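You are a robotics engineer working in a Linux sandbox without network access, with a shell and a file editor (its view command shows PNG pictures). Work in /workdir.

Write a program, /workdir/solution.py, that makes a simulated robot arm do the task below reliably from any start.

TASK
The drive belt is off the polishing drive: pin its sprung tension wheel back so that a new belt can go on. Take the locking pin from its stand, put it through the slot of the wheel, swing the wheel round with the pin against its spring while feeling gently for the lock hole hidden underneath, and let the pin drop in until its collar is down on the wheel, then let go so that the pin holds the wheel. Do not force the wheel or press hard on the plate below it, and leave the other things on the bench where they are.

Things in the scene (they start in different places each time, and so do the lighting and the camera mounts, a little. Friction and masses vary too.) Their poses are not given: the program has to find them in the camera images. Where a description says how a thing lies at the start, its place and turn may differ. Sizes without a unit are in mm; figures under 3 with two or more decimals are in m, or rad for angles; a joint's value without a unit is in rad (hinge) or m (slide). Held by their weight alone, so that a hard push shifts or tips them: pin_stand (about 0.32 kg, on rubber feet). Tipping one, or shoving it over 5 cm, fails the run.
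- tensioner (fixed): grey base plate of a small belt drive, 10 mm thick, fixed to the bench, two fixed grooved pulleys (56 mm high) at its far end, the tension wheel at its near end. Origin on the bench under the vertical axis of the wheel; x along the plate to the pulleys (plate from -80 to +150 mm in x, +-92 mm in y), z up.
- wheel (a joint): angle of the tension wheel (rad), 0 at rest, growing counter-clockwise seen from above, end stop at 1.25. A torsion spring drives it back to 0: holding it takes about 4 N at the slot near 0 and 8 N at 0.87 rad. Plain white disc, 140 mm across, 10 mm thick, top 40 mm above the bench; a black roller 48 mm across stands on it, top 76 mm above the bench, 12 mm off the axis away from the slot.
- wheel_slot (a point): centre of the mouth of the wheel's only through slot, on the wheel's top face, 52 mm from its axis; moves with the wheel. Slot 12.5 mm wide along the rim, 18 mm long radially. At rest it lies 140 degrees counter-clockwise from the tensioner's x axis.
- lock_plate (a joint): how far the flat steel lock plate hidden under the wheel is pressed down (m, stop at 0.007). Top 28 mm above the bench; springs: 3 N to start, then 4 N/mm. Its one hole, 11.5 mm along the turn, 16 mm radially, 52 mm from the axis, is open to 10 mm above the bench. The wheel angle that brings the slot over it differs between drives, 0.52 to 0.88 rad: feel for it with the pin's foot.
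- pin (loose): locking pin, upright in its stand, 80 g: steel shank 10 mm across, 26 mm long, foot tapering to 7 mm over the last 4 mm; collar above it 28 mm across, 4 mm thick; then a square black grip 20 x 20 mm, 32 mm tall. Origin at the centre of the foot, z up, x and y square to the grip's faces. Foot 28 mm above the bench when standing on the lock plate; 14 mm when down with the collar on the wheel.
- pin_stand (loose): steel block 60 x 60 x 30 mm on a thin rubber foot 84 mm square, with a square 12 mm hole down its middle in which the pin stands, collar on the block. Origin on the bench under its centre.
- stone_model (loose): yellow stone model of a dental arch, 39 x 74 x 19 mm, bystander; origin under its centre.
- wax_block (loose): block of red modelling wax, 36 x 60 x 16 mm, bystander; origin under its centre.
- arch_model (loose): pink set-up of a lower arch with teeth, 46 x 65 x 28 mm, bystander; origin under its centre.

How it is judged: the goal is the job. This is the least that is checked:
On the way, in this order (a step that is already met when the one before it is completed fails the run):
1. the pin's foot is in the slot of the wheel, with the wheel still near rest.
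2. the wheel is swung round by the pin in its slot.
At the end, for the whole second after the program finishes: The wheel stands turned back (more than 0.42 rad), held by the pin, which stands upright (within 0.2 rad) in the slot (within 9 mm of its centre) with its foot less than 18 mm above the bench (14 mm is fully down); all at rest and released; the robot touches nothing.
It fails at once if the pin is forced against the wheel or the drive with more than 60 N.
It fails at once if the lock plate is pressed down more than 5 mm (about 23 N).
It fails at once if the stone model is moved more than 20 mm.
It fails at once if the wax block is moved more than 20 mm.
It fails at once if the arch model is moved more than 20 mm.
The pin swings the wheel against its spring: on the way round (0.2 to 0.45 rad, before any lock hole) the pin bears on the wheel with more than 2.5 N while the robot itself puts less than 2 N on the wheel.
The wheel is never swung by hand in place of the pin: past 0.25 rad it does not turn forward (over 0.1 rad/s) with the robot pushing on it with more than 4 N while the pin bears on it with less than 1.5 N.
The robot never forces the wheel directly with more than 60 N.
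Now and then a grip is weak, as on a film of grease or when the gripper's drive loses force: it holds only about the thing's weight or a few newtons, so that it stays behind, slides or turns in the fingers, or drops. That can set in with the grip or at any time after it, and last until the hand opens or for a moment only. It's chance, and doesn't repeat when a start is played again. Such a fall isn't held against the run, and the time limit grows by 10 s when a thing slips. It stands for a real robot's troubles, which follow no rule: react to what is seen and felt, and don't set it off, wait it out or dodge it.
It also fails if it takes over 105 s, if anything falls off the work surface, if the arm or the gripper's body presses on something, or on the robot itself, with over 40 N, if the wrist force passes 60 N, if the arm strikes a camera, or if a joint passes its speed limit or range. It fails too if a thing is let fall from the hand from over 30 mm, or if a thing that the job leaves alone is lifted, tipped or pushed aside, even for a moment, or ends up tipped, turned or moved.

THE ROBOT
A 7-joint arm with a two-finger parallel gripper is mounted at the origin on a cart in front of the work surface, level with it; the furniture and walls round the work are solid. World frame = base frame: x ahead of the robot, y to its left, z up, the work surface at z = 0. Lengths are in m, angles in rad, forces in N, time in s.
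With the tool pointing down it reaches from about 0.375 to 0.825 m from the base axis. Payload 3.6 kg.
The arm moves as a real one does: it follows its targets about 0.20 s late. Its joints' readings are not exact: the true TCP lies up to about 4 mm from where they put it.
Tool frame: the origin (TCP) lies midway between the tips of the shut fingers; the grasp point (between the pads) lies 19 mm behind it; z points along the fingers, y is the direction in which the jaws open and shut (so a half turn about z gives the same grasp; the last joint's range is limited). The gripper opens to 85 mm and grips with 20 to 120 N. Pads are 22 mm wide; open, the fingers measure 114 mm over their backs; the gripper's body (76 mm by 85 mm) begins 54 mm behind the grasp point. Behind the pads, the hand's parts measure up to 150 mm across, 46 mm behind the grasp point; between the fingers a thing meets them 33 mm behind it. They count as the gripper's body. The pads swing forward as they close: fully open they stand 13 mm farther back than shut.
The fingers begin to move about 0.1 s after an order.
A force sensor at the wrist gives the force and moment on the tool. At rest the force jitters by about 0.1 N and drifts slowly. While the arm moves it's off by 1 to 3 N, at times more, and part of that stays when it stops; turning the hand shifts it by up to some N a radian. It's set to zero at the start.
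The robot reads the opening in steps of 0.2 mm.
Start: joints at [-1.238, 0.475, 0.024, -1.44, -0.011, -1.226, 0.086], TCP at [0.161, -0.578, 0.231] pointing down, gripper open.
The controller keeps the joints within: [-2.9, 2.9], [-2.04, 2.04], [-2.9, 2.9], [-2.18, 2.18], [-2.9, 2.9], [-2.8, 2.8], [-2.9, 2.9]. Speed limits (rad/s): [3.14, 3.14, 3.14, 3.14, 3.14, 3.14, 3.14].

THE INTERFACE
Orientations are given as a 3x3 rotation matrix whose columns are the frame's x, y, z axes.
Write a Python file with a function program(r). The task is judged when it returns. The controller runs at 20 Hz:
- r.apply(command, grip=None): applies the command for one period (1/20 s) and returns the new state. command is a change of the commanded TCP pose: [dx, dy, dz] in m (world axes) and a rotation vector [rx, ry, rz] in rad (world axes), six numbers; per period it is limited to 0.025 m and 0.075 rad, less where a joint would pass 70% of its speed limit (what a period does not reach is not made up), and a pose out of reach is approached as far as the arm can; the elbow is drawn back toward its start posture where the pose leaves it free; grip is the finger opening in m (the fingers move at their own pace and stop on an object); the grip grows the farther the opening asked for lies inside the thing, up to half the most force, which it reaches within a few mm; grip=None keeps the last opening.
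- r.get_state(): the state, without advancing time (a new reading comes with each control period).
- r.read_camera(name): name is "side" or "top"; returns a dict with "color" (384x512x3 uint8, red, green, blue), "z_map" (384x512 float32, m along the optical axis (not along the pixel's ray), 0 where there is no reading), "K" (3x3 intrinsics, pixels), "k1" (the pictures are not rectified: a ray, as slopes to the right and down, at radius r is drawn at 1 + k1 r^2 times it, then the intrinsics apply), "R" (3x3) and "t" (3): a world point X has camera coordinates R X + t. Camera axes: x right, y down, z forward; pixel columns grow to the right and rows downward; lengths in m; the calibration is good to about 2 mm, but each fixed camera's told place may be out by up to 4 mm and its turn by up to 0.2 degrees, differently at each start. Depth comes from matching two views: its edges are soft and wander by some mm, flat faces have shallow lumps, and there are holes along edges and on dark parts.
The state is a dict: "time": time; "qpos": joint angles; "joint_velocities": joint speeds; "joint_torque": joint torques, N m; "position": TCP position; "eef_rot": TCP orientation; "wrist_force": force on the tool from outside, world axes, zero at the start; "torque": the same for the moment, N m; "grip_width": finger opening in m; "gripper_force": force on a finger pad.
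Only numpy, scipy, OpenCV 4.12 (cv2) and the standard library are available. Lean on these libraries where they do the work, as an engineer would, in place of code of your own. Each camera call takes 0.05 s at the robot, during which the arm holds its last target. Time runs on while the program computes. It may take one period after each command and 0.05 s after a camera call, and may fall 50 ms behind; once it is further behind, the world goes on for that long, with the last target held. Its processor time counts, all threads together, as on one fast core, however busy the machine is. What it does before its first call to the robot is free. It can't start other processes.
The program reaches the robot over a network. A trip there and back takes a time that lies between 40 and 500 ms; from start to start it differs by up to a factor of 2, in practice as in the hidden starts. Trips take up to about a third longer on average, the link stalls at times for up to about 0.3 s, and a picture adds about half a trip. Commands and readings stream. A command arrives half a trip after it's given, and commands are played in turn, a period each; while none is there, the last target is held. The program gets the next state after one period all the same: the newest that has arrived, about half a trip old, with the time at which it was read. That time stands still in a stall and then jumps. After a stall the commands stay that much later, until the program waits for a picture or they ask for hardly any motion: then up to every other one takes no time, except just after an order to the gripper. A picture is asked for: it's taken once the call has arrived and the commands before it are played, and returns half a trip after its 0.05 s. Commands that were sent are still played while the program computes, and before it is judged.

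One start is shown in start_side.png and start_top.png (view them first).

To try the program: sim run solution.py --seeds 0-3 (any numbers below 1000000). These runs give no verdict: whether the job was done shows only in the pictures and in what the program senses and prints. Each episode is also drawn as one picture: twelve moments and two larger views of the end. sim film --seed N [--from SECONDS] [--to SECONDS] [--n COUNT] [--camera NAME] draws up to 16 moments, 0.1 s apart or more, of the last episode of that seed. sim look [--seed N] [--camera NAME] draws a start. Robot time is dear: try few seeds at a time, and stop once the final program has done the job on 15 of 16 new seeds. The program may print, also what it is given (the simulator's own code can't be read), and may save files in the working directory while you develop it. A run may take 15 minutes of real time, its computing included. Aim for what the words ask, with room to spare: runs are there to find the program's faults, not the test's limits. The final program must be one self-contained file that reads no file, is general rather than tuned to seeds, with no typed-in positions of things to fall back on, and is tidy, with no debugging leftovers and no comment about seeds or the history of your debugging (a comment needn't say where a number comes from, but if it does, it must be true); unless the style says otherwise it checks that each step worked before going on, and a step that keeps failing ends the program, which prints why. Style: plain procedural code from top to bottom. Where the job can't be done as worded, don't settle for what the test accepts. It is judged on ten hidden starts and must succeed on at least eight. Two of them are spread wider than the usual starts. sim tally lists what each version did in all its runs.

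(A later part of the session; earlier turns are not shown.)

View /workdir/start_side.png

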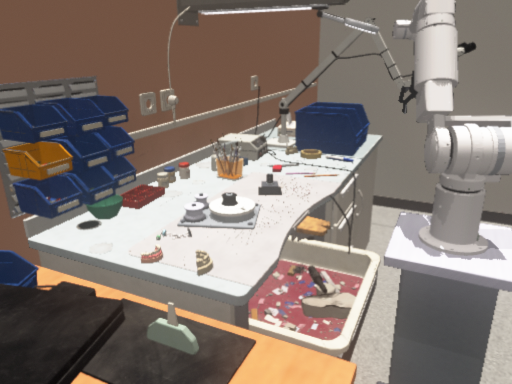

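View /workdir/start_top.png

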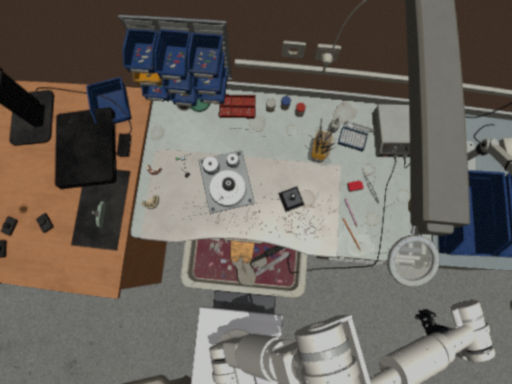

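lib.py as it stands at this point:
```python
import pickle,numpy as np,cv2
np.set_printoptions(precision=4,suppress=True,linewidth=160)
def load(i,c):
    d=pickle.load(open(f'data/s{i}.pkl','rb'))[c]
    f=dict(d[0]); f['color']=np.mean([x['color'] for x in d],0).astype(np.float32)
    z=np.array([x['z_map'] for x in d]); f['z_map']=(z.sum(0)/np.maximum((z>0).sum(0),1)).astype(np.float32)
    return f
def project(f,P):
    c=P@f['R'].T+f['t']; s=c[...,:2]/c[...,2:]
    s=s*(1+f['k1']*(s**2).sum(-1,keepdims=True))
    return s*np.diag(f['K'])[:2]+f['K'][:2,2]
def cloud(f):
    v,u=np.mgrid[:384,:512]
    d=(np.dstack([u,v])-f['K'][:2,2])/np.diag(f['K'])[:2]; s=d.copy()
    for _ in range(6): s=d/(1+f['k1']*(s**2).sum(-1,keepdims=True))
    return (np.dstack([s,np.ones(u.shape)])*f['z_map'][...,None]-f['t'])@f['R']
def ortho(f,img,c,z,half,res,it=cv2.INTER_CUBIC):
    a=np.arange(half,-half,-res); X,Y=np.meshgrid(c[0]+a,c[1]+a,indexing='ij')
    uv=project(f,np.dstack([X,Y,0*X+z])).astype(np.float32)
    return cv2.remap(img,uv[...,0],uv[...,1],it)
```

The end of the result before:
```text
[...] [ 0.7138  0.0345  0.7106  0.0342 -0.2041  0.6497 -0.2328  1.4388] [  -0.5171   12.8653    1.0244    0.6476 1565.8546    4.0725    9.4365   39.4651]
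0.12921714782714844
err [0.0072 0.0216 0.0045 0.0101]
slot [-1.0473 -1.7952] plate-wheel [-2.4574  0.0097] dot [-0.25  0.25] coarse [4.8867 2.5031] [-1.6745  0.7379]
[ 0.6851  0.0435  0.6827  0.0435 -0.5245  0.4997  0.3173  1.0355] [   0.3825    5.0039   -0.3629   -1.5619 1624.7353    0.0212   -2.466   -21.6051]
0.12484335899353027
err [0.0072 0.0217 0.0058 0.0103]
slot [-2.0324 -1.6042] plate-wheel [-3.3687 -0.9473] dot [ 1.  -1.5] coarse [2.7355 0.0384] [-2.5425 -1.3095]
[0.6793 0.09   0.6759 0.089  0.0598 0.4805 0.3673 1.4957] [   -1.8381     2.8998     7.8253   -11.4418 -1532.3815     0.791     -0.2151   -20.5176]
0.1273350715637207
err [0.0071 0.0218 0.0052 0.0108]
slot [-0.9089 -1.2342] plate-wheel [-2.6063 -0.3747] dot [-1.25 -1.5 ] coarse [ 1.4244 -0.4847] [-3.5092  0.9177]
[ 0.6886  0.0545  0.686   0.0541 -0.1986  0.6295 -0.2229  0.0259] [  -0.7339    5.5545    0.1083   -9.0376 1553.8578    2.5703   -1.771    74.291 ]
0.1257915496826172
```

```bash
cd /workdir; (grep -v "^from lib\|^def load" /dev/null; cat lib.py; sed -n '2,/^if __name__/p' vis.py | head -n -1; cat <<'E'
from scipy.spatial.transform import Rotation as Ro
def down(y): return np.array([[np.cos(y),np.sin(y),0],[np.sin(y),-np.cos(y),0],[0,0,-1]])
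def program(r):
    f=r.read_camera('top');g=r.read_camera('side')
    for v in f,g: v['g']=v['color'].mean(2)
    o=find(f,g)[0]; c=o[:2];yaw=o[4];st=o[5:]
    s=r.get_state();A=dict(p=s['position'].copy(),R=s['eef_rot'].copy());L=[];tag=['']
    pics=[]
    def step(p=None,R=None,grip=None):
        p=A['p'] if p is None else np.array(p);R=A['R'] if R is None else R
        s=r.apply(np.r_[p-A['p'],Ro.from_matrix(R@A['R'].T).as_rotvec()],grip);A['p']=p;A['R']=R;L.append((tag[0],p,R,grip,s));return s
    def hold(n,grip=None):
        for _ in range(n): s=step(grip=grip)
        return s
    def move(p,R=None,v=.25):
        p0,R0=A['p'],A['R'];R=R0 if R is None else R;w=Ro.from_matrix(R@R0.T).as_rotvec();p=np.array(p)
        n=int(max(np.linalg.norm(p-p0)/v,np.linalg.norm(w)/.85,.3)*20)+1
        for i in range(1,n+1):
            u=.5-.5*np.cos(np.pi*i/n);step(p0+u*(p-p0),Ro.from_rotvec(u*w).as_matrix()@R0)
    tag[0]='transit'
    a0=np.arctan2(A['p'][1],A['p'][0])
    move([*.4*unit(a0),.14],down(a0))
    for i in range(1,31):
        a=a0+(-.3-a0)*(.5-.5*np.cos(np.pi*i/30));step([*.4*unit(a),.14],down(a))
    y=(st[2]+np.pi/4)%(np.pi/2)-np.pi/4
    step(grip=.05)
    move([*st[:2],.12],down(y));hold(15);pics.append([r.read_camera(k) for k in('top','side')])
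    tag[0]='down';move([*st[:2],.041],v=.08);hold(25);pics.append([r.read_camera(k) for k in('top','side')])
    tag[0]='close'
    for w in np.arange(.05,.012,-.0004): step(grip=w)
    hold(20,0.0);pics.append([r.read_camera(k) for k in('top','side')])
    tag[0]='lift';move([*st[:2],.13],v=.06);hold(20);pics.append([r.read_camera(k) for k in('top','side')])
    tag[0]='carry';q=c+.052*unit(yaw+np.radians(175))
    move([*q,.13],down(yaw));move([*q,.085],v=.06);s0=hold(25);pics.append([r.read_camera(k) for k in('top','side')])
    tag[0]='touch'
    for i in range(160):
        s=step(A['p']-[0,0,.0001])
        if s['wrist_force'][2]-s0['wrist_force'][2]>4:break
    hold(20);move([*q,.085],v=.02);hold(20)
    pickle.dump((o,L,pics),open('data/e%d.pkl'%(c[0]*1000),'wb'));print(c)
E
) > exp1.py; time sim run exp1.py --seeds 0-1; ls data pics
```

```text
seed 0: ran (32.49 s, 0.12 s of it while the program computed)
  peaks (forces smoothed over 0.04 s; joint_speed as a share of its limit): {'wrist_N': 11.65, 'joint_speed': 0.54}
  printed:
    err [0.008  0.0221 0.0066 0.0108]
    slot [-0.93   -1.8132] plate-wheel [-2.321  -1.1865] dot [0.25 1.25] coarse [2.1082 1.1875] [ 0.1741 -0.9937]
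    [0.5959 0.0888 0.5936 0.0876 0.1118 0.6058 0.339  0.7912] [  1.6212   2.7823   4.9031   3.5229 -20.7973 -10.348    8.6891  -0.5171]
    [0.5959 0.0888]
seed 1: ran (31.95 s, 0.12 s of it while the program computed)
  peaks (forces smoothed over 0.04 s; joint_speed as a share of its limit): {'wrist_N': 8.81, 'joint_speed': 0.33}
  printed:
    err [0.0077 0.0221 0.0045 0.0105]
    slot [-1.4011 -0.5995] plate-wheel [-1.9575  0.2304] dot [0.25 1.5 ] coarse [3.6699 0.8344] [-1.2269  2.1112]
    [ 0.6863 -0.0068  0.6844 -0.0066  0.2111  0.5512 -0.2081  0.2657] [  1.4284  -3.459    3.6454  -0.4163 125.649    3.1795  -9.786   -6.4328]
    [ 0.6863 -0.0068]
seed 0 drawn, picture: /workdir/pics/film_10_0.png
seed 1 drawn, picture: /workdir/pics/film_10_1.png
2 run
data:
e595.pkl
e686.pkl
s0.pkl
s1.pkl
s2.pkl
s3.pkl
s4.pkl
s5.pkl
s6.pkl
s7.pkl

pics:
film_10_0.png
film_10_1.png
look_1.png

real	0m37.757s
user	0m0.022s
sys	0m0.004s
```

```bash
cd /workdir; cat > l.py <<'E'
from lib import *
np.set_printoptions(precision=2,floatmode='fixed')
rows=[]
for n in (595,686):
    o,L,pics=pickle.load(open(f'data/e{n}.pkl','rb'))
    for i,(t,p,R,g,s) in enumerate(L):
        if i%(3 if t in('close',) else 5 if t=='touch' else 10)==0: print(i,t,'%.2f'%s['time'],p*1000,(s['position']-p)*1000,s['wrist_force'],s['torque'],g and round(g*1000,1),round(s['grip_width']*1000,1),round(s['gripper_force'],1))
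    for k in (0,1):
        r=[]
        for j,P in enumerate(pics):
            u,v=project(P[k],np.r_[o[5:7] if j<4 else o[:2],.08]).astype(int)
            r.append(cv2.resize(P[k]['color'][v-50:v+50,u-50:u+50,::-1],(380,380),interpolation=2))
        rows.append(np.hstack(r))
cv2.imwrite('a.png',np.vstack(rows))
E
python3 l.py
```

View /workdir/a.png

View /workdir/pics/film_10_0.png

```text
0 transit 0.78 [ 161.55 -577.07  230.44] [ 0.42 -1.45  0.70] [-0.09  0.01 -0.02] [-0.01  0.00 -0.00] None 85.4 0.0
10 transit 1.29 [ 125.64 -448.80  169.98] [  28.51 -114.27   54.12] [-1.53 -1.48  0.27] [-0.06  0.02  0.00] None 85.4 0.0
20 transit 1.79 [ 117.21 -382.44  140.00] [  0.99 -42.59  20.19] [-1.89  1.13 -1.03] [ 0.04  0.01 -0.00] None 85.4 0.0
30 transit 2.27 [ 247.81 -313.99  140.00] [-117.22  -63.86    0.80] [0.14 0.54 0.70] [-0.02  0.07  0.00] None 85.4 0.0
40 transit 2.78 [ 363.89 -166.08  140.00] [ -87.66 -124.36    0.43] [-1.54 -0.34 -2.77] [-0.03  0.13  0.02] None 85.4 0.0
50 transit 3.29 [ 383.45 -115.53  139.88] [ -9.91 -29.53   0.68] [-6.68 -1.90 -0.45] [-0.03  0.24  0.05] None 85.4 0.0
60 transit 3.78 [426.18 -28.19 136.06] [-41.82 -81.19   4.06] [-7.82 -3.15  0.56] [-0.10  0.26  0.04] None 50.0 0.0
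70 transit 4.29 [506.81 136.61 128.85] [ -68.11 -140.88    6.73] [-7.81 -1.88  0.37] [-0.08  0.24  0.04] None 50.0 0.0
80 transit 4.79 [580.27 286.76 122.29] [ -57.24 -121.05    6.21] [-6.38 -1.38 -0.80] [-0.00  0.20  0.03] None 50.0 0.0
90 transit 5.29 [605.83 338.99 120.00] [-19.16 -33.05   2.16] [-3.81 -1.24 -0.83] [0.02 0.14 0.02] None 50.0 0.0
100 transit 5.79 [605.83 338.99 120.00] [-1.19 -0.08  0.45] [-4.46 -0.65  0.16] [-0.00  0.15  0.02] None 50.0 0.0
110 down 7.03 [605.83 338.99 103.72] [-0.89  0.53 16.40] [-4.50 -0.29 -0.10] [-0.00  0.15  0.02] None 50.0 0.0
120 down 7.52 [605.83 338.99  48.54] [-0.20  1.01 44.96] [-4.40 -0.16  0.11] [-0.00  0.15  0.02] None 50.0 0.0
130 down 8.02 [605.83 338.99  41.00] [-0.98  0.53  4.22] [-4.84 -0.69 -0.45] [0.00 0.14 0.02] None 50.0 0.0
140 down 8.53 [605.83 338.99  41.00] [-1.42  0.25 -0.14] [-4.62 -0.06  0.05] [-0.00  0.14  0.02] None 50.0 0.0
150 close 9.76 [605.83 338.99  41.00] [-0.78  0.62  0.14] [-4.65 -0.46  0.07] [-0.02  0.15  0.02] 50.0 50.0 0.0
153 close 9.91 [605.83 338.99  41.00] [-0.80  0.65  0.12] [-4.69 -0.45  0.03] [-0.01  0.15  0.01] 48.8 50.0 0.0
156 close 10.05 [605.83 338.99  41.00] [-0.79  0.64  0.15] [-4.60 -0.29 -0.03] [-0.01  0.14  0.03] 47.6 50.0 0.0
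159 close 10.19 [605.83 338.99  41.00] [-0.74  0.64  0.27] [-4.59 -0.16  0.15] [-0.01  0.14  0.02] 46.4 48.9 0.0
162 close 10.36 [605.83 338.99  41.00] [-0.81  0.68  0.07] [-4.56 -0.52  0.06] [-0.01  0.15  0.02] 45.2 47.7 0.0
165 close 10.51 [605.83 338.99  41.00] [-0.89  0.63  0.06] [-4.53 -0.33  0.11] [-0.01  0.15  0.02] 44.0 46.4 0.0
168 close 10.66 [605.83 338.99  41.00] [-0.91  0.60  0.06] [-4.43 -0.42  0.10] [-0.01  0.14  0.02] 42.8 45.3 0.0
171 close 10.80 [605.83 338.99  41.00] [-0.90  0.62  0.12] [-4.59 -0.35  0.04] [-0.01  0.14  0.02] 41.6 44.2 0.0
174 close 10.96 [605.83 338.99  41.00] [-0.89  0.58  0.14] [-4.53 -0.33  0.04] [-0.01  0.14  0.01] 40.4 42.9 0.0
177 close 11.10 [605.83 338.99  41.00] [-0.91  0.57  0.14] [-4.54 -0.41  0.09] [-0.00  0.15  0.02] 39.2 41.6 0.0
180 close 11.25 [605.83 338.99  41.00] [-0.90  0.56  0.14] [-4.55 -0.34  0.06] [-0.01  0.15  0.01] 38.0 40.5 0.0
183 close 11.41 [605.83 338.99  41.00] [-0.93  0.55  0.09] [-4.53 -0.41  0.07] [-0.01  0.15  0.01] 36.8 39.2 0.0
186 close 11.55 [605.83 338.99  41.00] [-0.89  0.54  0.15] [-4.49 -0.24  0.10] [-0.01  0.14  0.02] 35.6 38.1 0.0
189 close 11.71 [605.83 338.99  41.00] [-0.90  0.58  0.14] [-4.60 -0.30  0.14] [-0.01  0.14  0.02] 34.4 36.8 0.0
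192 close 11.84 [605.83 338.99  41.00] [-0.90  0.57  0.14] [-4.60 -0.37  0.05] [-0.01  0.14  0.02] 33.2 35.7 0.0
195 close 12.01 [605.83 338.99  41.00] [-0.90  0.56  0.15] [-4.52 -0.39 -0.02] [-0.01  0.13  0.03] 32.0 34.4 0.0
198 close 12.16 [605.83 338.99  41.00] [-0.90  0.59  0.16] [-4.56 -0.22  0.05] [-0.01  0.14  0.02] 30.8 33.3 0.0
201 close 12.30 [605.83 338.99  41.00] [-0.88  0.56  0.16] [-4.59 -0.25 -0.00] [-0.01  0.15  0.01] 29.6 32.0 0.0
204 close 12.46 [605.83 338.99  41.00] [-1.22  0.29  0.16] [-4.72 -0.32  0.03] [-0.04  0.16  0.02] 28.4 30.9 0.1
207 close 12.60 [605.83 338.99  41.00] [-1.77 -0.13  0.16] [-4.35 -0.01  0.36] [-0.04  0.15  0.01] 27.2 29.6 0.1
210 close 12.75 [605.83 338.99  41.00] [-1.85 -0.35  0.19] [-5.86 -1.43  1.22] [-0.18  0.30  0.02] 26.0 28.5 0.6
213 close 12.91 [605.83 338.99  41.00] [-1.05 -0.64  0.19] [-5.49 -1.11  0.82] [-0.15  0.31  0.01] 24.8 27.2 0.5
216 close 13.05 [605.83 338.99  41.00] [-0.18 -1.40  0.36] [-5.74 -1.60  1.61] [-0.21  0.38  0.01] 23.6 26.1 0.8
219 close 13.21 [605.83 338.99  41.00] [ 0.82 -2.74  0.09] [-5.16 -0.85  0.77] [-0.09  0.29  0.01] 22.4 24.8 0.4
222 close 13.35 [605.83 338.99  41.00] [ 0.56 -2.33  0.14] [-4.58 -3.54  1.58] [-0.61  0.19  0.00] 21.2 23.7 8.0
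225 close 13.50 [605.83 338.99  41.00] [-0.07 -0.76  0.24] [-4.07 -2.88  0.83] [-0.55 -0.00  0.01] 20.0 23.0 23.8
228 close 13.66 [605.83 338.99  41.00] [-0.44  0.09  0.34] [-3.78 -3.10  1.09] [-0.52 -0.02  0.01] 18.8 22.1 42.9
231 close 13.81 [605.83 338.99  41.00] [-0.49  0.15  0.38] [-3.88 -3.18  1.76] [-0.56 -0.02 -0.01] 17.6 21.5 58.5
234 close 13.96 [605.83 338.99  41.00] [-0.43  0.18  0.40] [-4.77 -3.45  3.29] [-0.62  0.14  0.00] 16.4 21.5 58.6
237 close 14.11 [605.83 338.99  41.00] [-0.48  0.21  0.36] [-4.92 -3.56  3.86] [-0.65  0.21  0.01] 15.2 21.5 58.7
240 close 14.26 [605.83 338.99  41.00] [-0.46  0.19  0.37] [-4.71 -3.57  3.90] [-0.63  0.16  0.01] 14.0 21.5 58.7
243 close 14.41 [605.83 338.99  41.00] [-0.50  0.20  0.34] [-4.44 -3.42  4.15] [-0.61  0.11  0.01] 12.8 21.5 58.7
246 close 14.55 [605.83 338.99  41.00] [-0.50  0.18  0.34] [-4.27 -3.32  4.31] [-0.59  0.07  0.01] 0.0 21.5 58.6
249 close 14.71 [605.83 338.99  41.00] [-0.48  0.12  0.33] [-4.04 -3.26  4.48] [-0.57  0.02  0.00] 0.0 21.5 58.6
252 close 14.86 [605.83 338.99  41.00] [-0.49  0.13  0.33] [-3.98 -3.20  4.65] [-0.55  0.00  0.01] 0.0 21.5 58.7
255 close 15.01 [605.83 338.99  41.00] [-0.51  0.16  0.32] [-3.91 -3.12  4.90] [-0.53 -0.02  0.01] 0.0 21.5 58.7
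258 close 15.16 [605.83 338.99  41.00] [-0.49  0.17  0.36] [-3.80 -3.04  5.02] [-0.53 -0.03  0.01] 0.0 21.5 58.7
261 close 15.31 [605.83 338.99  41.00] [-0.51  0.19  0.33] [-3.84 -3.07  5.08] [-0.53 -0.02  0.02] 0.0 21.5 58.7
264 close 15.46 [605.83 338.99  41.00] [-0.49  0.13  0.31] [-3.77 -3.07  5.19] [-0.54 -0.02  0.01] 0.0 21.5 58.7
270 lift 16.48 [605.83 338.99  46.96] [-0.51  0.14 -5.64] [-3.82 -3.02  5.04] [-0.51 -0.01  0.02] None 21.5 58.7
280 lift 16.99 [605.83 338.99  85.50] [ -3.26   3.40 -38.62] [-4.39 -0.62 -1.23] [-0.02  0.13  0.02] None 21.5 58.8
290 lift 17.49 [605.83 338.99 124.04] [ -1.16   1.30 -32.40] [-4.14  0.20 -1.96] [-0.01  0.14  0.02] None 21.5 58.8
300 lift 17.99 [605.83 338.99 130.00] [-0.81  0.56 -4.11] [-4.97  0.17 -0.97] [-0.00  0.14  0.01] None 21.5 58.8
310 lift 18.49 [605.83 338.99 130.00] [-0.91  0.50  0.03] [-4.50 -0.37 -1.03] [-0.02  0.14  0.01] None 21.5 58.8
320 carry 19.72 [597.56 305.43 130.00] [ 7.36 34.13  0.12] [-4.53 -0.34 -0.96] [-0.01  0.14  0.02] None 21.5 58.8
330 carry 20.22 [555.56 134.88 130.00] [ 33.45 144.25   1.84] [-8.21 -1.04 -0.21] [0.01 0.21 0.03] None 21.5 58.7
340 carry 20.72 [543.91  87.54 123.41] [ 7.84 23.17  9.27] [-10.35  -6.47  -3.23] [-0.19  0.32  0.08] None 21.5 58.8
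350 carry 21.22 [543.91  87.54  86.71] [-0.15  3.31 31.37] [-8.79 -6.33 -0.03] [-0.18  0.32  0.08] None 21.5 58.8
360 carry 21.71 [543.91  87.54  85.00] [-0.77 -0.01  1.55] [-10.14  -5.68  -1.18] [-0.18  0.32  0.09] None 21.5 58.8
370 carry 22.21 [543.91  87.54  85.00] [-2.39  0.11 -0.60] [-9.86 -5.54 -1.10] [-0.19  0.33  0.09] None 21.5 58.8
380 touch 23.45 [543.91  87.54  84.70] [-0.86  0.60  0.43] [-10.04  -5.45  -0.91] [-0.18  0.33  0.09] None 21.5 58.8
385 touch 23.70 [543.91  87.54  84.20] [-0.88  0.56  0.87] [-10.23  -5.52  -0.79] [-0.18  0.33  0.08] None 21.5 58.8
390 touch 23.95 [543.91  87.54  83.70] [-1.11  0.50  0.93] [-9.73 -5.59 -1.01] [-0.18  0.33  0.08] None 21.5 58.8
395 touch 24.19 [543.91  87.54  83.20] [-1.24  0.47  0.96] [-9.95 -5.56 -0.95] [-0.20  0.31  0.09] None 21.5 58.8
400 touch 24.45 [543.91  87.54  82.70] [-0.99  0.53  0.95] [-10.03  -5.81  -0.80] [-0.19  0.33  0.09] None 21.5 58.8
405 touch 24.69 [543.91  87.54  82.20] [-0.93  0.56  0.97] [-10.13  -5.43  -0.81] [-0.18  0.33  0.10] None 21.5 58.8
410 touch 24.93 [543.91  87.54  81.70] [-0.88  0.57  0.99] [-10.15  -5.38  -0.84] [-0.19  0.33  0.09] None 21.5 58.8
415 touch 25.19 [543.91  87.54  81.20] [-0.89  0.60  0.95] [-10.03  -5.63  -0.90] [-0.19  0.33  0.09] None 21.5 58.8
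420 touch 25.45 [543.91  87.54  80.70] [-0.90  0.58  0.93] [-10.02  -5.52  -0.88] [-0.20  0.33  0.10] None 21.5 58.8
425 touch 25.70 [543.91  87.54  80.20] [-0.91  0.61  0.95] [-10.16  -5.66  -0.63] [-0.19  0.33  0.09] None 21.5 58.8
430 touch 25.95 [543.91  87.54  79.70] [-0.90  0.58  0.92] [-9.95 -5.51 -0.55] [-0.19  0.33  0.09] None 21.5 58.8
435 touch 26.20 [543.91  87.54  79.20] [-0.91  0.54  0.94] [-10.14  -5.74  -0.81] [-0.18  0.32  0.09] None 21.5 58.8
440 touch 26.45 [543.91  87.54  78.70] [-0.89  0.55  0.94] [-10.05  -5.76  -0.75] [-0.19  0.33  0.08] None 21.5 58.8
445 touch 26.70 [543.91  87.54  78.20] [-0.90  0.53  0.93] [-10.16  -5.56  -0.85] [-0.19  0.34  0.10] None 21.5 58.8
450 touch 26.92 [543.91  87.54  77.70] [-0.89  0.59  1.00] [-10.09  -5.66  -0.87] [-0.19  0.33  0.09] None 21.5 58.8
455 touch 27.20 [543.91  87.54  77.20] [-0.92  0.56  0.96] [-10.15  -5.75  -0.78] [-0.19  0.33  0.09] None 21.5 58.8
460 touch 27.45 [543.91  87.54  76.70] [-0.90  0.57  1.22] [-9.92 -5.63 -0.72] [-0.19  0.33  0.08] None 21.5 58.8
465 touch 27.70 [543.91  87.54  76.20] [-0.89  0.54  1.27] [-10.02  -5.58  -0.89] [-0.19  0.33  0.09] None 21.5 58.8
470 touch 27.95 [543.91  87.54  75.70] [-0.91  0.54  1.26] [-10.09  -5.68  -0.72] [-0.19  0.33  0.09] None 21.5 58.8
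475 touch 28.18 [543.91  87.54  75.20] [-0.89  0.59  1.31] [-10.20  -5.51  -0.36] [-0.18  0.34  0.09] None 21.5 58.8
480 touch 28.42 [543.91  87.54  74.80] [-0.80  0.59  1.58] [-11.09  -5.40   4.80] [-0.16  0.53  0.08] None 21.5 59.2
485 touch 28.70 [543.91  87.54  74.80] [-0.59  0.70  1.49] [-11.92  -5.71   9.97] [-0.21  0.81  0.08] None 21.5 59.7
490 touch 28.95 [543.91  87.54  74.80] [-0.56  0.69  1.46] [-12.23  -5.60  11.01] [-0.21  0.88  0.09] None 21.5 59.8
495 touch 29.19 [543.91  87.54  74.80] [-0.54  0.69  1.44] [-12.43  -5.80  11.33] [-0.23  0.90  0.10] None 21.5 59.8
500 touch 29.44 [543.91  87.54  75.01] [-0.48  0.75  1.26] [-12.48  -5.71  11.31] [-0.22  0.92  0.08] None 21.5 59.8
505 touch 29.68 [543.91  87.54  80.63] [-0.54  0.71 -4.40] [-12.50  -5.72  11.38] [-0.23  0.93  0.09] None 21.5 59.8
510 touch 29.95 [543.91  87.54  85.00] [-0.52  0.75 -8.59] [-10.89  -5.80   3.38] [-0.30  0.55  0.10] None 21.5 59.2
515 touch 30.15 [543.91  87.54  85.00] [-1.19  0.68 -6.28] [-10.49  -5.59  -0.58] [-0.18  0.32  0.08] None 21.5 58.8
520 touch 30.45 [543.91  87.54  85.00] [-0.90  0.58 -0.70] [-9.88 -5.60 -1.13] [-0.19  0.32  0.09] None 21.5 58.8
525 touch 30.70 [543.91  87.54  85.00] [-0.88  0.56 -0.01] [-9.94 -5.49 -0.95] [-0.19  0.33  0.09] None 21.5 58.8
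530 touch 30.95 [543.91  87.54  85.00] [-0.89  0.56  0.13] [-9.93 -5.59 -0.75] [-0.19  0.33  0.09] None 21.5 58.8
0 transit 0.98 [ 161.57 -577.03  230.41] [ 0.44 -1.48  0.72] [-0.06  0.06 -0.02] [-0.00 -0.00 -0.00] None 85.4 0.0
10 transit 1.48 [ 125.66 -448.78  169.97] [  32.52 -123.96   58.96] [ 0.64 -0.15  0.92] [-0.06 -0.01  0.01] None 85.4 0.0
20 transit 1.98 [ 117.22 -382.44  140.00] [  6.55 -65.78  30.64] [-0.20  1.12  0.45] [0.01 0.01 0.00] None 85.4 0.0
30 transit 2.48 [ 247.82 -313.98  140.00] [-128.37  -67.71    1.26] [ 0.14  0.37 -0.86] [0.01 0.07 0.00] None 85.4 0.0
40 transit 2.98 [ 363.90 -166.07  140.00] [-107.99 -142.45    0.44] [ 0.31  1.26 -0.58] [-0.02 -0.02  0.03] None 85.4 0.0
50 transit 3.47 [ 388.57 -121.63  139.24] [-23.50 -43.68   1.34] [2.45 5.17 0.37] [ 0.05 -0.04  0.09] None 85.4 0.0
60 transit 3.98 [ 526.46 -194.95  122.93] [-131.37   70.79   16.44] [ 0.35  6.77 -0.85] [0.06 0.05 0.10] None 51.0 0.0
70 transit 4.47 [ 551.23 -208.11  120.00] [-26.79  14.92   4.44] [2.60 8.15 0.50] [ 0.03 -0.08  0.14] None 50.0 0.0
80 down 5.93 [ 551.23 -208.11  119.51] [-0.52  1.72  0.65] [ 1.10  8.38 -0.01] [ 0.04 -0.01  0.14] None 50.0 0.0
90 down 6.43 [ 551.23 -208.11   74.32] [-1.30 -0.74 43.44] [1.50 8.87 0.55] [ 0.05 -0.01  0.14] None 50.0 0.0
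100 down 6.92 [ 551.23 -208.11   41.00] [-0.57  0.25 30.84] [-0.28  8.89 -0.14] [ 0.05 -0.02  0.14] None 50.0 0.0
110 down 7.43 [ 551.23 -208.11   41.00] [-1.12  0.63  0.78] [1.27 8.28 0.30] [ 0.04 -0.01  0.13] None 50.0 0.0
120 down 7.92 [ 551.23 -208.11   41.00] [-1.61  0.76 -0.15] [1.21 8.08 0.28] [ 0.04 -0.02  0.14] None 50.0 0.0
126 close 9.18 [ 551.23 -208.11   41.00] [-0.89  0.53  0.16] [1.27 8.24 0.22] [ 0.05 -0.02  0.13] 49.6 50.0 0.0
129 close 9.32 [ 551.23 -208.11   41.00] [-0.89  0.51  0.20] [1.15 8.29 0.24] [ 0.04 -0.02  0.14] 48.4 50.0 0.0
132 close 9.47 [ 551.23 -208.11   41.00] [-0.94  0.54  0.19] [1.19 8.30 0.18] [ 0.05 -0.03  0.14] 47.2 50.0 0.0
135 close 9.62 [ 551.23 -208.11   41.00] [-0.81  0.49  0.22] [1.16 8.36 0.26] [ 0.05 -0.02  0.14] 46.0 48.9 0.0
138 close 9.77 [ 551.23 -208.11   41.00] [-0.91  0.53  0.15] [1.33 8.34 0.30] [ 0.04 -0.02  0.14] 44.8 47.7 0.0
141 close 9.92 [ 551.23 -208.11   41.00] [-0.90  0.55  0.15] [1.21 8.30 0.24] [ 0.05 -0.02  0.14] 43.6 46.6 0.0
144 close 10.07 [ 551.23 -208.11   41.00] [-0.91  0.57  0.15] [1.27 8.33 0.28] [ 0.05 -0.02  0.13] 42.4 45.4 0.0
147 close 10.22 [ 551.23 -208.11   41.00] [-0.94  0.51  0.14] [1.31 8.36 0.16] [ 0.04 -0.01  0.15] 41.2 44.3 0.0
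150 close 10.38 [ 551.23 -208.11   41.00] [-0.90  0.55  0.16] [1.26 8.40 0.26] [ 0.04 -0.01  0.14] 40.0 43.1 0.0
153 close 10.53 [ 551.23 -208.11   41.00] [-0.91  0.52  0.17] [1.16 8.34 0.26] [ 0.04 -0.02  0.14] 38.8 41.8 0.0
156 close 10.68 [ 551.23 -208.11   41.00] [-0.85  0.38  0.24] [1.12 7.87 0.54] [-0.06 -0.03  0.14] 37.6 40.7 0.3
159 close 10.82 [ 551.23 -208.11   41.00] [-0.96 -0.25  0.27] [1.54 8.30 0.51] [-0.04 -0.09  0.15] 36.4 39.4 0.3
162 close 10.97 [ 551.23 -208.11   41.00] [-1.33 -0.77  0.21] [1.93 8.00 0.55] [-0.04 -0.10  0.15] 35.2 38.3 0.3
165 close 11.12 [ 551.23 -208.11   41.00] [-1.49 -0.93  0.21] [1.27 7.36 0.66] [-0.17  0.01  0.13] 34.0 37.0 0.5
168 close 11.28 [ 551.23 -208.11   41.00] [-1.26 -0.61  0.33] [0.93 6.30 1.59] [-0.40  0.06  0.14] 32.8 35.9 1.1
171 close 11.43 [ 551.23 -208.11   41.00] [-1.18 -1.12  0.49] [0.78 5.90 1.53] [-0.50  0.09  0.13] 31.6 34.6 1.3
174 close 11.56 [ 551.23 -208.11   41.00] [-0.97 -0.86  0.54] [0.84 5.12 2.60] [-0.58  0.08  0.13] 30.4 33.7 1.5
177 close 11.72 [ 551.23 -208.11   41.00] [-0.86 -0.67  0.59] [1.09 4.11 3.96] [-0.76  0.00  0.14] 29.2 32.2 2.0
180 close 11.88 [ 551.23 -208.11   41.00] [-1.10 -1.19  0.68] [1.01 4.42 4.30] [-0.79 -0.06  0.16] 28.0 31.1 2.1
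183 close 12.03 [ 551.23 -208.11   41.00] [-1.34 -1.11  0.52] [1.82 3.67 4.28] [-0.84 -0.03  0.15] 26.8 29.8 2.2
186 close 12.18 [ 551.23 -208.11   41.00] [-1.18  0.11  0.17] [1.31 4.31 3.83] [-0.77 -0.04  0.14] 25.6 28.7 2.0
189 close 12.31 [ 551.23 -208.11   41.00] [-1.03  0.11  0.23] [1.30 4.50 3.94] [-0.71 -0.00  0.14] 24.4 27.6 1.8
192 close 12.47 [ 551.23 -208.11   41.00] [-0.89  0.27  0.30] [1.40 3.81 4.46] [-0.84 -0.05  0.14] 23.2 26.3 2.2
195 close 12.62 [ 551.23 -208.11   41.00] [-0.83  0.36  0.27] [1.58 4.48 4.19] [-0.72 -0.07  0.16] 22.0 25.2 1.9
198 close 12.78 [ 551.23 -208.11   41.00] [-0.99  0.39  0.19] [1.25 3.72 4.68] [-0.85 -0.05  0.15] 20.8 23.9 2.2
201 close 12.93 [ 551.23 -208.11   41.00] [-0.85  0.46  0.21] [1.66 3.70 5.12] [-0.88 -0.05  0.15] 19.6 22.6 2.3
204 close 13.06 [ 551.23 -208.11   41.00] [-0.85  0.38  0.26] [1.30 4.14 4.82] [-0.80 -0.02  0.16] 18.4 21.7 8.0
207 close 13.22 [ 551.23 -208.11   41.00] [-0.80  0.29  0.37] [1.26 4.06 6.61] [-0.85  0.01  0.18] 17.2 20.8 28.8
210 close 13.36 [ 551.23 -208.11   41.00] [-0.81  0.25  0.46] [1.04 4.21 6.35] [-0.84  0.03  0.18] 16.0 20.2 45.6
213 close 13.53 [ 551.23 -208.11   41.00] [-0.82  0.27  0.48] [0.99 4.28 6.57] [-0.83  0.05  0.18] 14.8 19.9 56.4
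216 close 13.67 [ 551.23 -208.11   41.00] [-0.82  0.23  0.48] [0.94 4.31 6.78] [-0.83  0.06  0.18] 13.6 19.9 56.4
219 close 13.82 [ 551.23 -208.11   41.00] [-0.83  0.28  0.48] [1.03 4.28 6.47] [-0.85  0.03  0.19] 12.4 19.9 56.4
222 close 13.97 [ 551.23 -208.11   41.00] [-0.84  0.24  0.50] [1.16 4.19 6.60] [-0.85  0.04  0.18] 0.0 19.9 56.4
225 close 14.12 [ 551.23 -208.11   41.00] [-0.83  0.23  0.51] [1.11 4.31 6.59] [-0.84  0.04  0.19] 0.0 19.9 56.4
228 close 14.28 [ 551.23 -208.11   41.00] [-0.84  0.24  0.49] [1.03 4.32 6.55] [-0.85  0.04  0.19] 0.0 19.9 56.4
231 close 14.43 [ 551.23 -208.11   41.00] [-0.83  0.25  0.50] [1.09 4.25 6.54] [-0.84  0.03  0.19] 0.0 19.9 56.4
234 close 14.57 [ 551.23 -208.11   41.00] [-0.83  0.24  0.49] [1.02 4.31 6.60] [-0.85  0.03  0.19] 0.0 19.9 56.4
237 close 14.72 [ 551.23 -208.11   41.00] [-0.81  0.24  0.49] [0.98 4.24 6.62] [-0.85  0.03  0.19] 0.0 19.9 56.4
240 close 14.88 [ 551.23 -208.11   41.00] [-0.84  0.24  0.50] [1.06 4.27 6.61] [-0.85  0.03  0.19] 0.0 19.9 56.4
250 lift 16.31 [ 551.23 -208.11   63.25] [ -0.89   0.40 -21.70] [2.14 4.89 3.84] [-0.80 -0.17  0.16] None 19.9 56.4
260 lift 16.82 [ 551.23 -208.11  107.75] [ -0.47   3.78 -42.22] [ 1.12  9.08 -2.07] [ 0.03 -0.01  0.14] None 19.9 56.7
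270 lift 17.32 [ 551.23 -208.11  130.00] [ -0.84   0.62 -20.05] [ 1.70  7.71 -2.02] [ 0.04 -0.01  0.14] None 19.9 56.7
280 lift 17.82 [ 551.23 -208.11  130.00] [-1.18  0.02 -0.39] [ 1.26  8.56 -1.28] [ 0.04 -0.01  0.14] None 19.9 56.7
290 lift 18.32 [ 551.23 -208.11  130.00] [-1.02  0.37  0.14] [ 1.28  8.41 -1.06] [ 0.05 -0.02  0.13] None 19.9 56.7
300 carry 19.75 [604.40 -84.02 130.00] [ -53.62 -122.74    0.51] [ 0.37  5.77 -0.98] [-0.08  0.04  0.13] None 19.9 56.7
310 carry 20.25 [634.73 -13.25 126.21] [-27.69 -64.37   7.89] [ 2.35  9.69 -0.63] [ 0.05 -0.02  0.13] None 19.9 56.7
320 carry 20.75 [634.73 -13.25  88.79] [-1.19  1.03 36.96] [ 1.02  7.96 -1.28] [0.04 0.00 0.14] None 19.9 56.7
330 carry 21.25 [634.73 -13.25  85.00] [-0.68  0.16  4.35] [ 1.07  7.71 -1.77] [ 0.04 -0.01  0.13] None 19.9 56.7
340 carry 21.75 [634.73 -13.25  85.00] [-0.82  0.48  0.30] [ 1.46  8.05 -0.74] [ 0.04 -0.02  0.14] None 19.9 56.7
350 touch 23.21 [634.73 -13.25  84.80] [-0.90  0.53  0.37] [ 1.51  8.20 -0.74] [ 0.04 -0.02  0.14] None 19.9 56.7
355 touch 23.46 [634.73 -13.25  84.30] [-0.93  0.50  0.84] [ 1.43  8.22 -0.73] [ 0.04 -0.02  0.14] None 19.9 56.7
360 touch 23.71 [634.73 -13.25  83.80] [-0.78  0.52  1.23] [ 1.59  8.09 -0.86] [ 0.04 -0.01  0.15] None 19.9 56.7
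365 touch 23.96 [634.73 -13.25  83.30] [-0.98  0.54  1.01] [ 1.67  8.25 -0.94] [ 0.04 -0.02  0.14] None 19.9 56.7
370 touch 24.21 [634.73 -13.25  82.80] [-0.97  0.46  1.08] [ 1.41  7.99 -0.72] [ 0.04 -0.02  0.14] None 19.9 56.7
375 touch 24.46 [634.73 -13.25  82.30] [-0.93  0.63  1.10] [ 1.44  8.06 -0.78] [ 0.05 -0.02  0.14] None 19.9 56.7
380 touch 24.71 [634.73 -13.25  81.80] [-0.91  0.65  1.09] [ 1.49  8.30 -0.99] [ 0.04 -0.02  0.14] None 19.9 56.7
385 touch 24.95 [634.73 -13.25  81.30] [-0.92  0.48  1.14] [ 1.54  8.17 -0.97] [ 0.05 -0.01  0.14] None 19.9 56.7
390 touch 25.21 [634.73 -13.25  80.80] [-0.90  0.49  1.13] [ 1.56  8.08 -0.70] [ 0.04 -0.02  0.14] None 19.9 56.7
395 touch 25.46 [634.73 -13.25  80.30] [-0.93  0.47  1.10] [ 1.49  8.08 -0.87] [ 0.04 -0.02  0.13] None 19.9 56.7
400 touch 25.71 [634.73 -13.25  79.80] [-0.88  0.50  1.15] [ 1.77  8.06 -0.95] [ 0.04 -0.02  0.14] None 19.9 56.7
405 touch 25.95 [634.73 -13.25  79.30] [-0.93  0.38  1.16] [ 1.64  8.30 -0.70] [ 0.03 -0.02  0.14] None 19.9 56.7
410 touch 26.19 [634.73 -13.25  78.80] [-0.90  0.66  1.17] [ 1.47  8.07 -0.99] [ 0.05 -0.02  0.14] None 19.9 56.7
415 touch 26.46 [634.73 -13.25  78.30] [-0.88  0.64  1.14] [ 1.55  8.13 -1.02] [ 0.04 -0.02  0.13] None 19.9 56.7
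420 touch 26.71 [634.73 -13.25  77.80] [-0.93  0.60  1.11] [ 1.31  7.95 -0.83] [ 0.04 -0.01  0.14] None 19.9 56.7
425 touch 26.96 [634.73 -13.25  77.30] [-0.91  0.49  1.13] [ 1.45  8.05 -0.83] [ 0.05 -0.01  0.13] None 19.9 56.7
430 touch 27.21 [634.73 -13.25  76.80] [-0.91  0.51  1.13] [ 1.59  7.90 -0.97] [ 0.03 -0.01  0.14] None 19.9 56.7
435 touch 27.45 [634.73 -13.25  76.30] [-0.92  0.49  1.12] [ 1.54  8.11 -1.23] [ 0.04 -0.01  0.14] None 19.9 56.7
440 touch 27.71 [634.73 -13.25  75.80] [-0.90  0.49  1.41] [1.36 8.13 1.42] [0.07 0.01 0.14] None 19.9 56.9
445 touch 27.96 [634.73 -13.25  75.50] [-0.92  0.51  1.61] [1.33 8.22 5.29] [0.09 0.00 0.14] None 19.9 57.2
450 touch 28.21 [634.73 -13.25  75.50] [-0.91  0.49  1.53] [1.31 8.29 8.01] [0.09 0.02 0.14] None 19.9 57.5
455 touch 28.46 [634.73 -13.25  75.50] [-0.84  0.51  1.54] [1.01 8.16 8.70] [0.10 0.09 0.14] None 19.9 57.7
460 touch 28.71 [634.73 -13.25  75.50] [-0.87  0.50  1.52] [0.98 8.20 8.71] [0.11 0.10 0.14] None 19.9 57.7
465 touch 28.95 [634.73 -13.25  76.41] [-0.86  0.50  0.64] [1.01 8.25 8.79] [0.11 0.10 0.14] None 19.9 57.7
470 touch 29.20 [634.73 -13.25  83.04] [-0.85  0.52 -5.99] [1.04 8.24 8.88] [0.11 0.09 0.14] None 19.9 57.7
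475 touch 29.45 [634.73 -13.25  85.00] [-0.94  0.52 -7.95] [1.61 8.23 8.46] [ 0.10 -0.03  0.14] None 19.9 57.7
480 touch 29.71 [634.73 -13.25  85.00] [-3.67  0.42 -7.26] [ 2.03  8.14 -1.14] [ 0.03 -0.02  0.13] None 19.9 56.6
485 touch 29.96 [634.73 -13.25  85.00] [-1.96  0.44 -1.92] [ 1.95  8.22 -1.20] [ 0.04 -0.02  0.14] None 19.9 56.6
490 touch 30.20 [634.73 -13.25  85.00] [-1.22  0.51 -0.24] [ 1.26  8.11 -1.15] [ 0.05 -0.01  0.14] None 19.9 56.6
```

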